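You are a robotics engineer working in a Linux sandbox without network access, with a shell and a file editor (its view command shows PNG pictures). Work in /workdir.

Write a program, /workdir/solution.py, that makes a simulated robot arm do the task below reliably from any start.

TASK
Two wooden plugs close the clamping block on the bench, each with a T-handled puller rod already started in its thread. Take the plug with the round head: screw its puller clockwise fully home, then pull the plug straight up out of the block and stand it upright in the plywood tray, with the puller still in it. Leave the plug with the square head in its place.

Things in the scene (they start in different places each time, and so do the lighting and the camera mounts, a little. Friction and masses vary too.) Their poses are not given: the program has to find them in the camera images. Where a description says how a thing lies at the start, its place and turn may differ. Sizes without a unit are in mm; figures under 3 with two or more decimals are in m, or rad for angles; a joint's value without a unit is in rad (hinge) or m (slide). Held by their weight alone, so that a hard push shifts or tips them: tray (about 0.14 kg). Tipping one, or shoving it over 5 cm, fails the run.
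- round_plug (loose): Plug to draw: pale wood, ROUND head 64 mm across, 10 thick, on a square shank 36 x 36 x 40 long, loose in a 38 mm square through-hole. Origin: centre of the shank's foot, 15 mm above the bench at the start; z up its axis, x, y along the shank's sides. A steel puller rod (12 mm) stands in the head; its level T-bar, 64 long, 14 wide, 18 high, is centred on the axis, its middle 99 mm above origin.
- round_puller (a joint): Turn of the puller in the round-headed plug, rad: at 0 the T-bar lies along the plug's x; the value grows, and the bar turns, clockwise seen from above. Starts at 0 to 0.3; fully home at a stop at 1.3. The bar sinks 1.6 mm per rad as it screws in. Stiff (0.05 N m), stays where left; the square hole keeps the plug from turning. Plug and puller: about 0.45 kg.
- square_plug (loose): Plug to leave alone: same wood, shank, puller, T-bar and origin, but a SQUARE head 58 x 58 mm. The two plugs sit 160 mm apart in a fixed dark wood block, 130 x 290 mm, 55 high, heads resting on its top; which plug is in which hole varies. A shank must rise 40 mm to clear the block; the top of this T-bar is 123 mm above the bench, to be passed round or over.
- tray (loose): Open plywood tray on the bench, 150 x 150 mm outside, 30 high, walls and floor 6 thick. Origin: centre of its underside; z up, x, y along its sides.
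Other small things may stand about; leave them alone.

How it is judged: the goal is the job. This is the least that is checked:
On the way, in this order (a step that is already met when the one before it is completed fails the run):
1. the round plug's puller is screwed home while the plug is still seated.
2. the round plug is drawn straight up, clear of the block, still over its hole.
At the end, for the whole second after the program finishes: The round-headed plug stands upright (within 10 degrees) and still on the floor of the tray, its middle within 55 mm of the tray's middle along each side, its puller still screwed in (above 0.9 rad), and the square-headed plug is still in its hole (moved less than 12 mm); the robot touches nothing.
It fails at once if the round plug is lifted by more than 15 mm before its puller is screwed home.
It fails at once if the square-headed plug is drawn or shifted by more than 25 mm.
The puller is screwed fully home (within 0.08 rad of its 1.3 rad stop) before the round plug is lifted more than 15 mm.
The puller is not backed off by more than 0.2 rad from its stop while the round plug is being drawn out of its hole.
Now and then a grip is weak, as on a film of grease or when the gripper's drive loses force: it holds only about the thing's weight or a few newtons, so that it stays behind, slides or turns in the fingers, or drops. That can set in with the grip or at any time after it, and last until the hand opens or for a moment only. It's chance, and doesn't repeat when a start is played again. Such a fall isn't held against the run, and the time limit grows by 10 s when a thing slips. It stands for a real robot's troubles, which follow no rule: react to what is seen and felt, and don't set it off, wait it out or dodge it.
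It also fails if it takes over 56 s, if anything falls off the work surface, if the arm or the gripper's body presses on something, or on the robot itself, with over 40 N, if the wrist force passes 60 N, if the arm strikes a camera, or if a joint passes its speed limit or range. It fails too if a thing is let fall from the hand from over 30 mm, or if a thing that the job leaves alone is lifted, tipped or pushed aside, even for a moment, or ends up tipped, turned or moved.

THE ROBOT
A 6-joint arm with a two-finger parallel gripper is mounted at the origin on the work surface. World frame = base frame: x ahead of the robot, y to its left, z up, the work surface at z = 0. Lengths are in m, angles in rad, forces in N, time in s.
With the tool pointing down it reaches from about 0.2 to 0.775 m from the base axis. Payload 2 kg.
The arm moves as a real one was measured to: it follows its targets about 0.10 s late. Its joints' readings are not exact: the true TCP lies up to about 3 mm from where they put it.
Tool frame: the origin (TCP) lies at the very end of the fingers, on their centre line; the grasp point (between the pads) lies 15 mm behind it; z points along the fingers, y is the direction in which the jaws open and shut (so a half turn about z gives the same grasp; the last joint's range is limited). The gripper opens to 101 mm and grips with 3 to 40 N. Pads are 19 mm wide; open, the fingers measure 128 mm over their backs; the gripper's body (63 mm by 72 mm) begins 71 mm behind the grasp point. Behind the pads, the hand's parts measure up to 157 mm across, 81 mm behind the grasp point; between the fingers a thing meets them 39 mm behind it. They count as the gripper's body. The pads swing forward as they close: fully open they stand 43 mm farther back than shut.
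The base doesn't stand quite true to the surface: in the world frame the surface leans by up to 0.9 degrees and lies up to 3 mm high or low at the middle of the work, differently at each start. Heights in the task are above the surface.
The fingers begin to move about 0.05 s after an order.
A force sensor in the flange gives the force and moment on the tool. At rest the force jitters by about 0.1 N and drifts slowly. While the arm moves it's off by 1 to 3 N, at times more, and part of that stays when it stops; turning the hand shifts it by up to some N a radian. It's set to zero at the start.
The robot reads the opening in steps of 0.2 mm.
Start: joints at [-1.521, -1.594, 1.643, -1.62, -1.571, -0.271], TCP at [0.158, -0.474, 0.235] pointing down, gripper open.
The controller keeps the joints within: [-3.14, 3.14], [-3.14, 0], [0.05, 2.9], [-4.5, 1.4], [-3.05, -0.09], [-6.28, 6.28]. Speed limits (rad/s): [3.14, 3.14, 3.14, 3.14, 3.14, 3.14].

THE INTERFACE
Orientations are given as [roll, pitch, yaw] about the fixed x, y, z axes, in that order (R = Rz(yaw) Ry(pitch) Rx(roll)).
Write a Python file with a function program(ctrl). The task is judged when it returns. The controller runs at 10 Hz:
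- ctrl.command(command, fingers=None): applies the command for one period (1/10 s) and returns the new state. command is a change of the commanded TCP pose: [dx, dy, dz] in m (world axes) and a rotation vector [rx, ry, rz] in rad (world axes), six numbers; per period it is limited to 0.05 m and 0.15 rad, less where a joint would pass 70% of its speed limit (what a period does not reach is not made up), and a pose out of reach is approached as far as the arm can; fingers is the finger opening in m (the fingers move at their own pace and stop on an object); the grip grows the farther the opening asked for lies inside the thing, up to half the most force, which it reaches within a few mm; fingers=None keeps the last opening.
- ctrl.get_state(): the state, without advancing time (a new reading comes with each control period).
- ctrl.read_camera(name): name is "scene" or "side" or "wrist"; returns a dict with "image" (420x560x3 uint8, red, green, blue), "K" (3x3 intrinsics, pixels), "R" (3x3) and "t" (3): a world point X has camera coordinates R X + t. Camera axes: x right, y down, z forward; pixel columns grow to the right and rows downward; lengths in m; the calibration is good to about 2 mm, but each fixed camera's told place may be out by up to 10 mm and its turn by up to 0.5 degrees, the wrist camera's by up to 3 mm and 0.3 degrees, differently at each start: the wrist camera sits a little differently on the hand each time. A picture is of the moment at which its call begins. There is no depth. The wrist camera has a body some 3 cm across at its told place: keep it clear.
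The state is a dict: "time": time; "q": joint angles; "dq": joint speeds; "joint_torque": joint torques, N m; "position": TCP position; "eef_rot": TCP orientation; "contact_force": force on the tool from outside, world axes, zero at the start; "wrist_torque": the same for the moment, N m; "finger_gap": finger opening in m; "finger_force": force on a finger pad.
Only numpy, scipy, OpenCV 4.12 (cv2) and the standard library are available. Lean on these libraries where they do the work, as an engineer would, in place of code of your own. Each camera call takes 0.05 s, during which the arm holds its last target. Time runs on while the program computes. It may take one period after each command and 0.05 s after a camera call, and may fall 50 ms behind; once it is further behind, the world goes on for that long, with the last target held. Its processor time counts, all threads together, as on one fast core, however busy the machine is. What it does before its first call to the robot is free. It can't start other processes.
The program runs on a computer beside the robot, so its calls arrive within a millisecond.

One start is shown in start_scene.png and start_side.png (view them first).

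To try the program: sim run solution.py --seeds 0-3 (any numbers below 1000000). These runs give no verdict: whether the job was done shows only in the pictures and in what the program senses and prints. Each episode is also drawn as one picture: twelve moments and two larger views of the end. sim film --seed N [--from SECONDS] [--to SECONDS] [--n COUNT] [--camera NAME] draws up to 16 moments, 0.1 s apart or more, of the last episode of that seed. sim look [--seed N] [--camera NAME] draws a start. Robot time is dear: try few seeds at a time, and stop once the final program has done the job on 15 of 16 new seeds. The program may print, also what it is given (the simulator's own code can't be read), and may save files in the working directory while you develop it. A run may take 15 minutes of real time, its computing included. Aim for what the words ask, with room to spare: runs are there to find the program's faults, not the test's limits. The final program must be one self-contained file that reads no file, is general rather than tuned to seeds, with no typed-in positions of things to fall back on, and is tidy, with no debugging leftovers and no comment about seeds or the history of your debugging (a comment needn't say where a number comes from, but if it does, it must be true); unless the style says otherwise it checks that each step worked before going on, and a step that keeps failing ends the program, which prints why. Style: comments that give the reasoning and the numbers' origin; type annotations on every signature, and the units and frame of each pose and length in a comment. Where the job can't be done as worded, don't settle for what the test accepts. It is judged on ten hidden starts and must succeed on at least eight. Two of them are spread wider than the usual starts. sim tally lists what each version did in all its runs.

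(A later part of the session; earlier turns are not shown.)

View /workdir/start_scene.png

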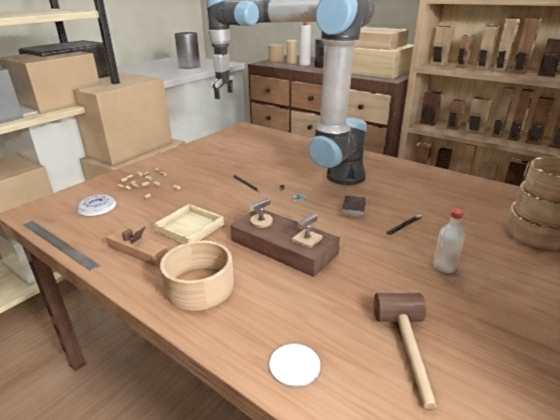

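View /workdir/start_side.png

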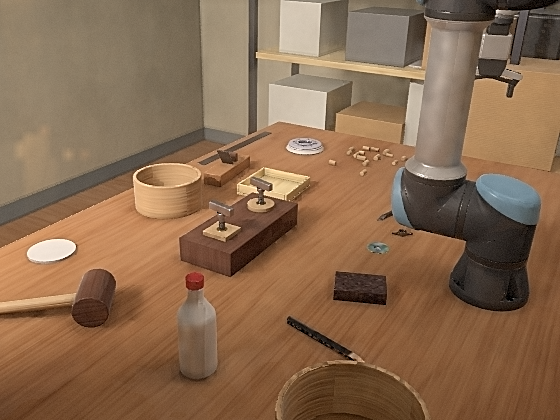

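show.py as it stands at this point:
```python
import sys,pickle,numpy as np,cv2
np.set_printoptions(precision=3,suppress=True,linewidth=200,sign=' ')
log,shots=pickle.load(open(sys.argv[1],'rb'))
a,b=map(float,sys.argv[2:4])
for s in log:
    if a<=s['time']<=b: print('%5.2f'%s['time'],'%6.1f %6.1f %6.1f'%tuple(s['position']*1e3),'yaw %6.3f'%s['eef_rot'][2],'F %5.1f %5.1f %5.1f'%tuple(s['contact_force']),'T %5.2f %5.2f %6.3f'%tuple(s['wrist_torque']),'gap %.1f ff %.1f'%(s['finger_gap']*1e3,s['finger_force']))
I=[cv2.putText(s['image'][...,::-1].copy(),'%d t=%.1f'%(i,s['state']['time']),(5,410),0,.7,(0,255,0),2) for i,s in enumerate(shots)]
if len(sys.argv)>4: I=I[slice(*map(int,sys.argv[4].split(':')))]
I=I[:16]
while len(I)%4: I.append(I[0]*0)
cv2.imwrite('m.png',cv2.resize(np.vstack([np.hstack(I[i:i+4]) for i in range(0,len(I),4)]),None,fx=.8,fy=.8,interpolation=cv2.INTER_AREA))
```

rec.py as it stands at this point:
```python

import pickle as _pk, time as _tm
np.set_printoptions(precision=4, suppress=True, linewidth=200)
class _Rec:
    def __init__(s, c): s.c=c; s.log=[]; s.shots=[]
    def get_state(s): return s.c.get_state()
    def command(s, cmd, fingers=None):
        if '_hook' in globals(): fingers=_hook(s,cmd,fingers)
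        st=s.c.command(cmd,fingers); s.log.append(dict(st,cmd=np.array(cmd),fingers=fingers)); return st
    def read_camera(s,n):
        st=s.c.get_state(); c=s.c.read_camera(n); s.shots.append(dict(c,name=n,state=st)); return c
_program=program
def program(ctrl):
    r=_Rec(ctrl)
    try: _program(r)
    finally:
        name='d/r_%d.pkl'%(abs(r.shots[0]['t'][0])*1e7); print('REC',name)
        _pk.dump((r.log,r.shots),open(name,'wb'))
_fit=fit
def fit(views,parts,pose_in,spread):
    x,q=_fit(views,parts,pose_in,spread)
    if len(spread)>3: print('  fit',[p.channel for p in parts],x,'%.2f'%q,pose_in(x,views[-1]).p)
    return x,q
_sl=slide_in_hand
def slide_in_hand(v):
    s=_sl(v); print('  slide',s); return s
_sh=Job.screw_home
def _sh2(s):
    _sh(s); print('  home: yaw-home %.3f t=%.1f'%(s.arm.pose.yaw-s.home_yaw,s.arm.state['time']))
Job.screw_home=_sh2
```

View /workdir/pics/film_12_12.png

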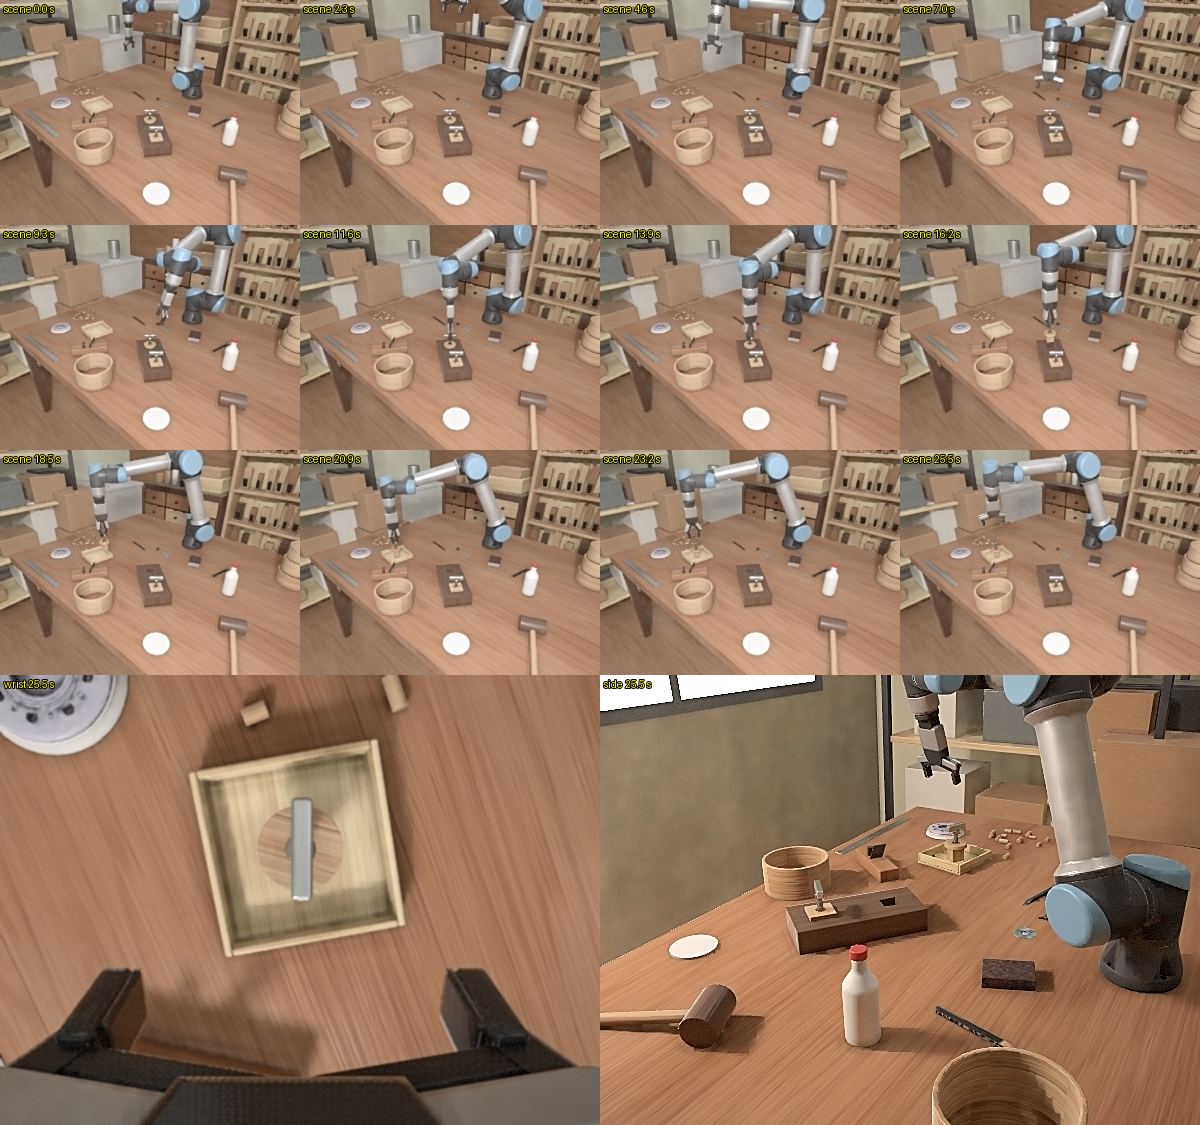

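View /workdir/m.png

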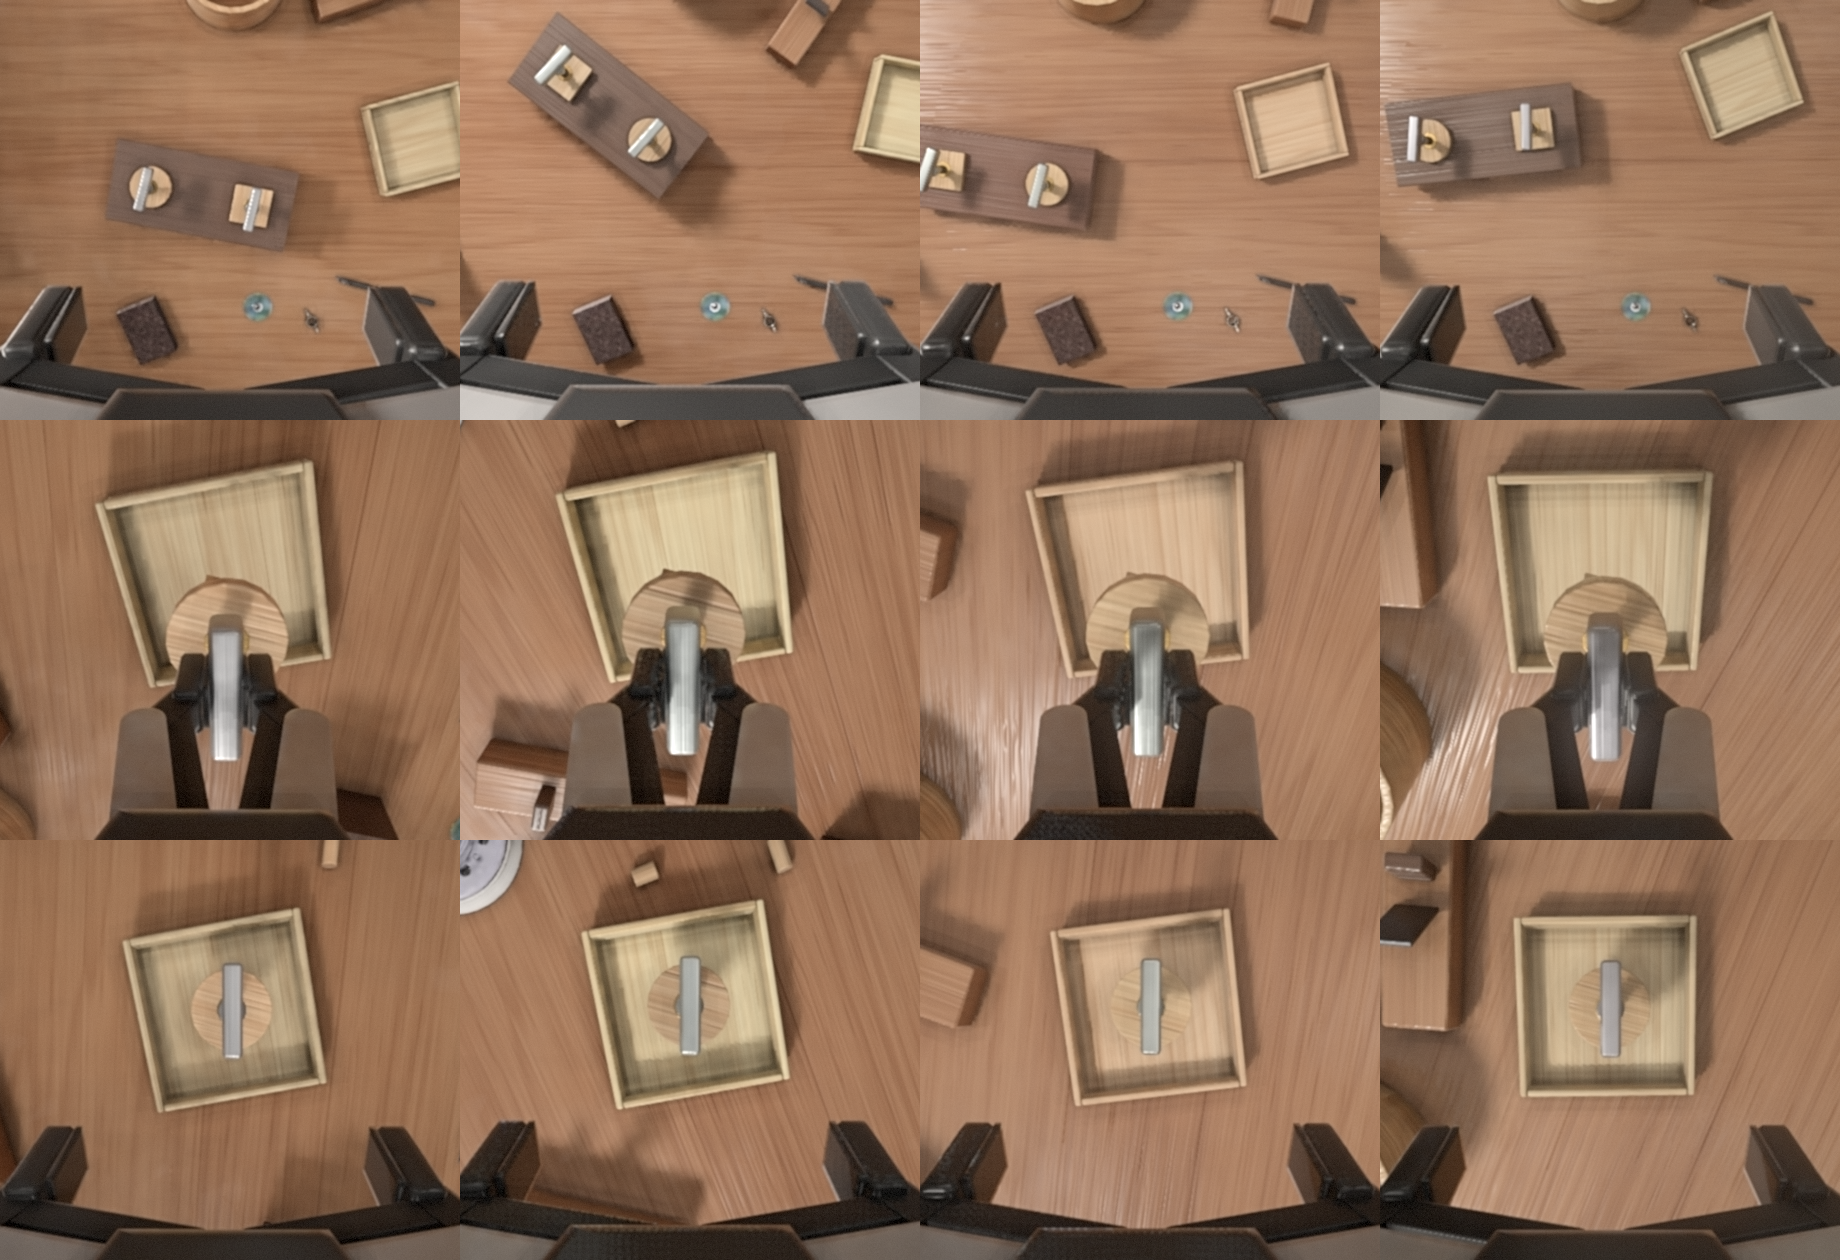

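```bash
cd /workdir; cat > inj.py <<'E'

_S={'job':None,'n':0}
_carry=Job.carry
def _c2(s,*a):
    _S['job']=s; _carry(s,*a)
Job.carry=_c2
def _hook(r,cmd,fingers):
    j=_S['job']
    if j is None or _S['n']>3: return fingers
    p=j.arm.target.p
    hit = np.linalg.norm((p-j.seat)[:2])>_AT if _AT>0 else np.abs(j.tray.local(p)[:2]).max()<-_AT
    if hit or _S['n']:
        _S['n']+=1
        if _S['n']==1: print('  INJECT',j.arm.state['time'],p,'seat',j.seat,'square',j.square,'tray',j.tray.p,j.tray.yaw)
        return .0150 if _S['n']<=3 else 0.
    return fingers
E
cat > extra.py <<'E'
def _fp(s,near,*a):
    arm=s.arm; y=arm.target.yaw
    print('  near',near,'mount',arm.mount_error)
    arm.look_down_on(near,.42,y)
    arm.look_down_on(near+about_z(y).apply([0,.1,0]),.42,y)
    arm.ctrl.shots[0]['job']=dict(near=near,mount=arm.mount_error,seat=s.seat,square=s.square,tray=(s.tray.p,s.tray.yaw))
    raise StepFailed('test')
Job.find_plug=_fp
E
i=40; for at in 0.006 0.03 0.062 -0.15 -0.09 -0.03; do (cat solution.py rec.py; echo "_AT=$at"; cat inj.py extra.py) > dev.py; sim run dev.py --seeds $i | grep -v fit; i=$((i+1)); done | tee o.txt
python3 -c "
import cv2,numpy as np,pickle,re
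R=[]
for n in re.findall('d/r_.*pkl',open('o.txt').read()):
  l,s=pickle.load(open(n,'rb')); R.append(s[-2]['image'])
cv2.imwrite('m.png',np.vstack([np.hstack(R[:3]),np.hstack(R[3:])])[...,::-1])"
```

View /workdir/m.png

```text
seed 40: ran (21.68 s, 0.43 s of it while the program computed)
  peaks (forces smoothed over 0.04 s; joint_speed as a share of its limit): {'wrist_N': 7.26, 'joint_speed': 0.45}
  printed:
      home: yaw-home -3.201 t=15.1
      INJECT 16.8833 [0.5711 0.1886 0.1673] seat [0.5699 0.1972 0.1153] square [0.4864 0.0609 0.1153] tray [ 0.4575 -0.3228  0.003 ] 0.24632135731818927
    17.3 s: the bar slipped out of the fingers
      near [0.577  0.1466 0.1673] mount [0.0019 0.0015 0.    ]
    Stopped: test.
    REC d/r_23882.pkl
seed 40 drawn, picture: /workdir/pics/film_13_40.png
1 run
seed 41: ran (21.32 s, 0.47 s of it while the program computed)
  peaks (forces smoothed over 0.04 s; joint_speed as a share of its limit): {'wrist_N': 6.62, 'joint_speed': 0.49}
  printed:
      home: yaw-home -0.055 t=14.4
      INJECT 16.5167 [0.4898 0.2855 0.1678] seat [0.4922 0.3283 0.1158] square [0.5852 0.1957 0.1158] tray [ 0.6487 -0.0739  0.0083] 0.2173803430218685
    16.9 s: the bar slipped out of the fingers
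      near [0.4868 0.2298 0.1679] mount [ 0.0005 -0.0013  0.    ]
    Stopped: test.
    REC d/r_23882.pkl
seed 41 drawn, picture: /workdir/pics/film_14_41.png
1 run
seed 42: ran (21.48 s, 0.43 s of it while the program computed)
  peaks (forces smoothed over 0.04 s; joint_speed as a share of its limit): {'wrist_N': 7.94, 'joint_speed': 0.44}
  printed:
      home: yaw-home -3.166 t=14.3
      INJECT 16.6833 [ 0.6515 -0.0349  0.171 ] seat [0.6854 0.0199 0.119 ] square [0.6944 0.1811 0.119 ] tray [ 0.4809 -0.3117  0.0019] 0.26920797256075435
    17.1 s: the bar slipped out of the fingers
      near [ 0.6236 -0.0805  0.171 ] mount [0.0013 0.0005 0.    ]
    Stopped: test.
    REC d/r_23875.pkl
seed 42 drawn, picture: /workdir/pics/film_15_42.png
1 run
seed 43: ran (21.67 s, 0.53 s of it while the program computed)
  peaks (forces smoothed over 0.04 s; joint_speed as a share of its limit): {'wrist_N': 7.76, 'joint_speed': 0.43}
  printed:
      home: yaw-home -3.201 t=14.6
      INJECT 16.875 [ 0.5488 -0.1426  0.172 ] seat [ 0.577  -0.0851  0.12  ] square [0.5757 0.0768 0.12  ] tray [ 0.4644 -0.315   0.0063] 0.273780196327986
    17.3 s: the bar slipped out of the fingers
      near [ 0.5241 -0.1935  0.172 ] mount [-0.0011 -0.0008  0.    ]
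    Stopped: test.
    REC d/r_23892.pkl
seed 43 drawn, picture: /workdir/pics/film_16_43.png
1 run
seed 44: ran (22.7 s, 0.45 s of it while the program computed)
  peaks (forces smoothed over 0.04 s; joint_speed as a share of its limit): {'wrist_N': 7.81, 'joint_speed': 0.45}
  printed:
      home: yaw-home -3.225 t=14.4
      INJECT 17.9 [ 0.493  -0.2214  0.1718] seat [0.5802 0.0346 0.1198] square [0.5612 0.1935 0.1198] tray [ 0.4664 -0.2996  0.0057] 0.02520165566311324
    18.3 s: the bar slipped out of the fingers
      near [ 0.4785 -0.2642  0.1718] mount [0.0027 0.0011 0.    ]
    Stopped: test.
    REC d/r_23882.pkl
seed 44 drawn, picture: /workdir/pics/film_17_44.png
1 run
seed 45: ran (25.08 s, 0.43 s of it while the program computed)
  peaks (forces smoothed over 0.04 s; joint_speed as a share of its limit): {'wrist_N': 6.67, 'joint_speed': 0.52}
  printed:
      home: yaw-home -0.048 t=15.1
      INJECT 20.2833 [ 0.4886 -0.2923  0.1713] seat [0.5616 0.2252 0.1193] square [0.6491 0.091  0.1193] tray [ 0.4848 -0.3192  0.0026] 0.10818964628693213
    20.7 s: the bar slipped out of the fingers
      near [ 0.4857 -0.3126  0.1713] mount [ 0.0029 -0.0011  0.    ]
    Stopped: test.
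    REC d/r_23882.pkl
seed 45 drawn, picture: /workdir/pics/film_18_45.png
1 run
```

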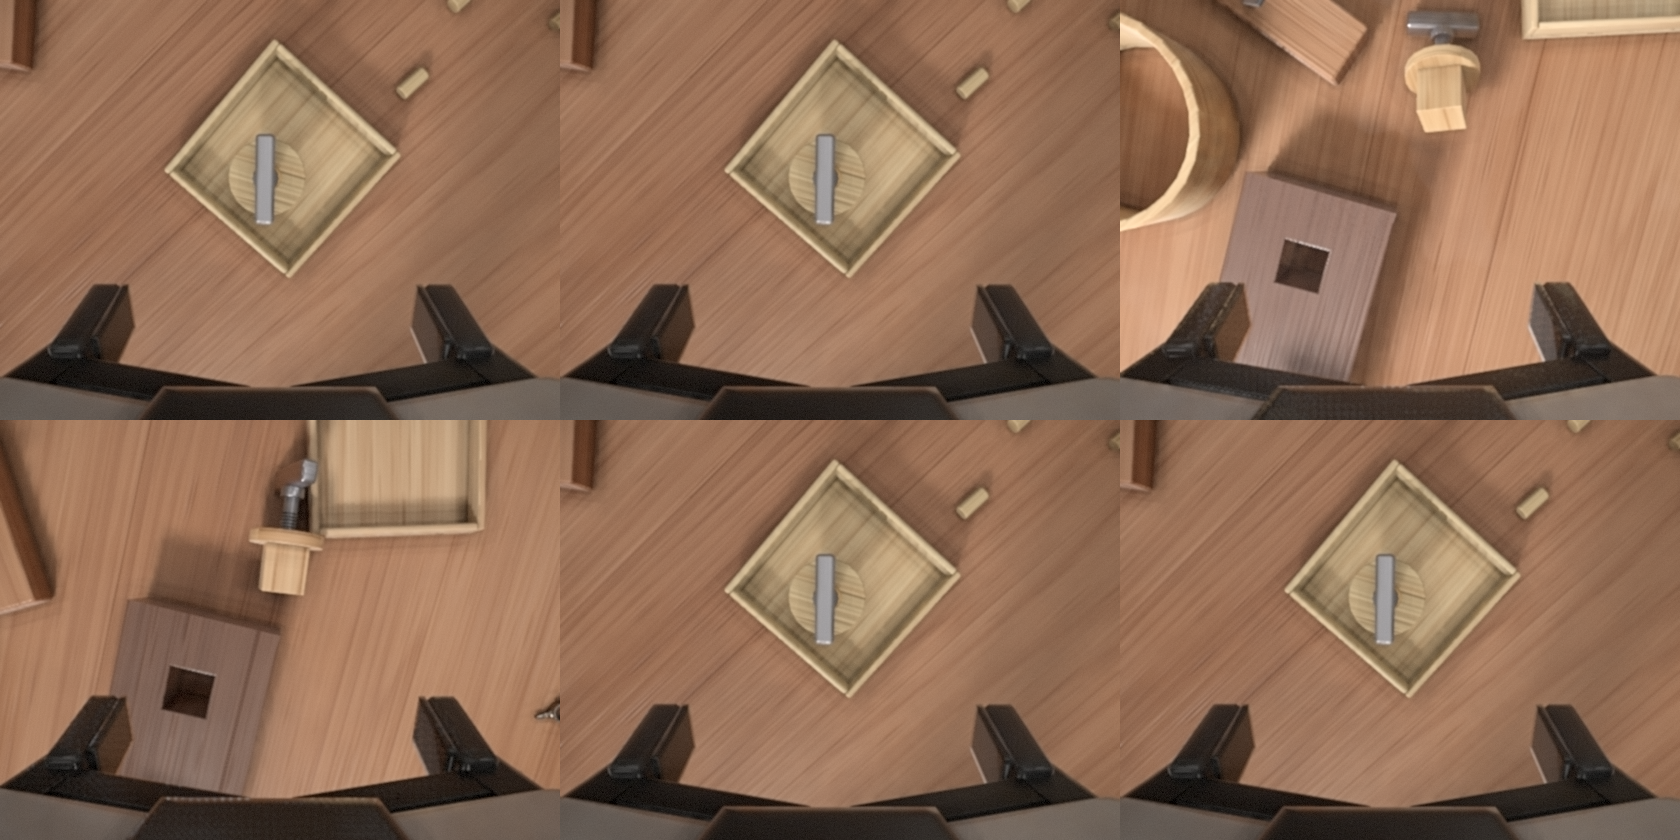

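```bash
cd /workdir; sed -i "s/(abs(r.shots\[0\]\['t'\]\[0\])\*1e7)/(int(r.shots[0]['image'].sum())%1000000)/" rec.py; python3 -c "
import cv2,numpy as np
cv2.imwrite('m.png',np.vstack([cv2.imread(f'pics/film_{n}.png')[675:] for n in ('13_40','14_41','17_44')]))"; sim film --seed 43 --from 16.8 --to 18.3 --n 16 --camera side; cp m.png m0.png; python3 show.py d/r_23892.pkl 16.4 17.6
```

View /workdir/m0.png

```text
picture: /workdir/pics/part_0_43.png
16.48  573.7  -91.1  171.5 yaw -1.322 F  -0.5   1.1  -4.6 T  0.04 -0.07  0.015 gap 13.4 ff 18.0
16.57  570.5  -97.7  171.5 yaw -1.322 F   0.4   0.3  -5.0 T  0.04 -0.07 -0.004 gap 13.4 ff 18.0
16.68  566.2 -106.5  171.5 yaw -1.322 F   0.3   0.2  -5.7 T  0.02 -0.07 -0.009 gap 13.4 ff 18.0
16.77  560.9 -117.4  171.5 yaw -1.322 F  -0.3   1.0  -5.0 T  0.03 -0.07  0.012 gap 13.4 ff 18.0
16.88  554.7 -130.1  171.5 yaw -1.322 F  -0.1   0.5  -5.2 T  0.03 -0.04 -0.013 gap 13.4 ff 18.0
16.98  547.9 -144.5  171.7 yaw -1.322 F  -0.0  -0.3   0.6 T  0.02 -0.04  0.001 gap 15.0 ff 0.0
17.07  540.4 -160.1  172.0 yaw -1.322 F   0.2  -0.4   0.3 T  0.01 -0.02  0.008 gap 15.0 ff 0.0
17.18  532.3 -176.6  172.0 yaw -1.322 F   0.4   0.3   0.5 T  0.02 -0.02  0.007 gap 15.0 ff 0.0
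17.27  524.1 -193.5  172.0 yaw -1.322 F  -0.0  -0.2  -0.9 T  0.01 -0.01  0.004 gap 10.0 ff 0.0
17.38  517.7 -206.3  171.9 yaw -1.323 F  -1.2  -1.5  -0.6 T -0.22  0.09  0.003 gap 8.7 ff 0.0
17.48  516.5 -208.5  172.0 yaw -1.322 F  -0.4  -0.2   0.1 T -0.03 -0.00 -0.006 gap 21.3 ff 0.0
17.57  516.5 -208.7  172.0 yaw -1.322 F  -0.1   0.3   0.4 T  0.00 -0.01  0.008 gap 34.1 ff 0.0
```

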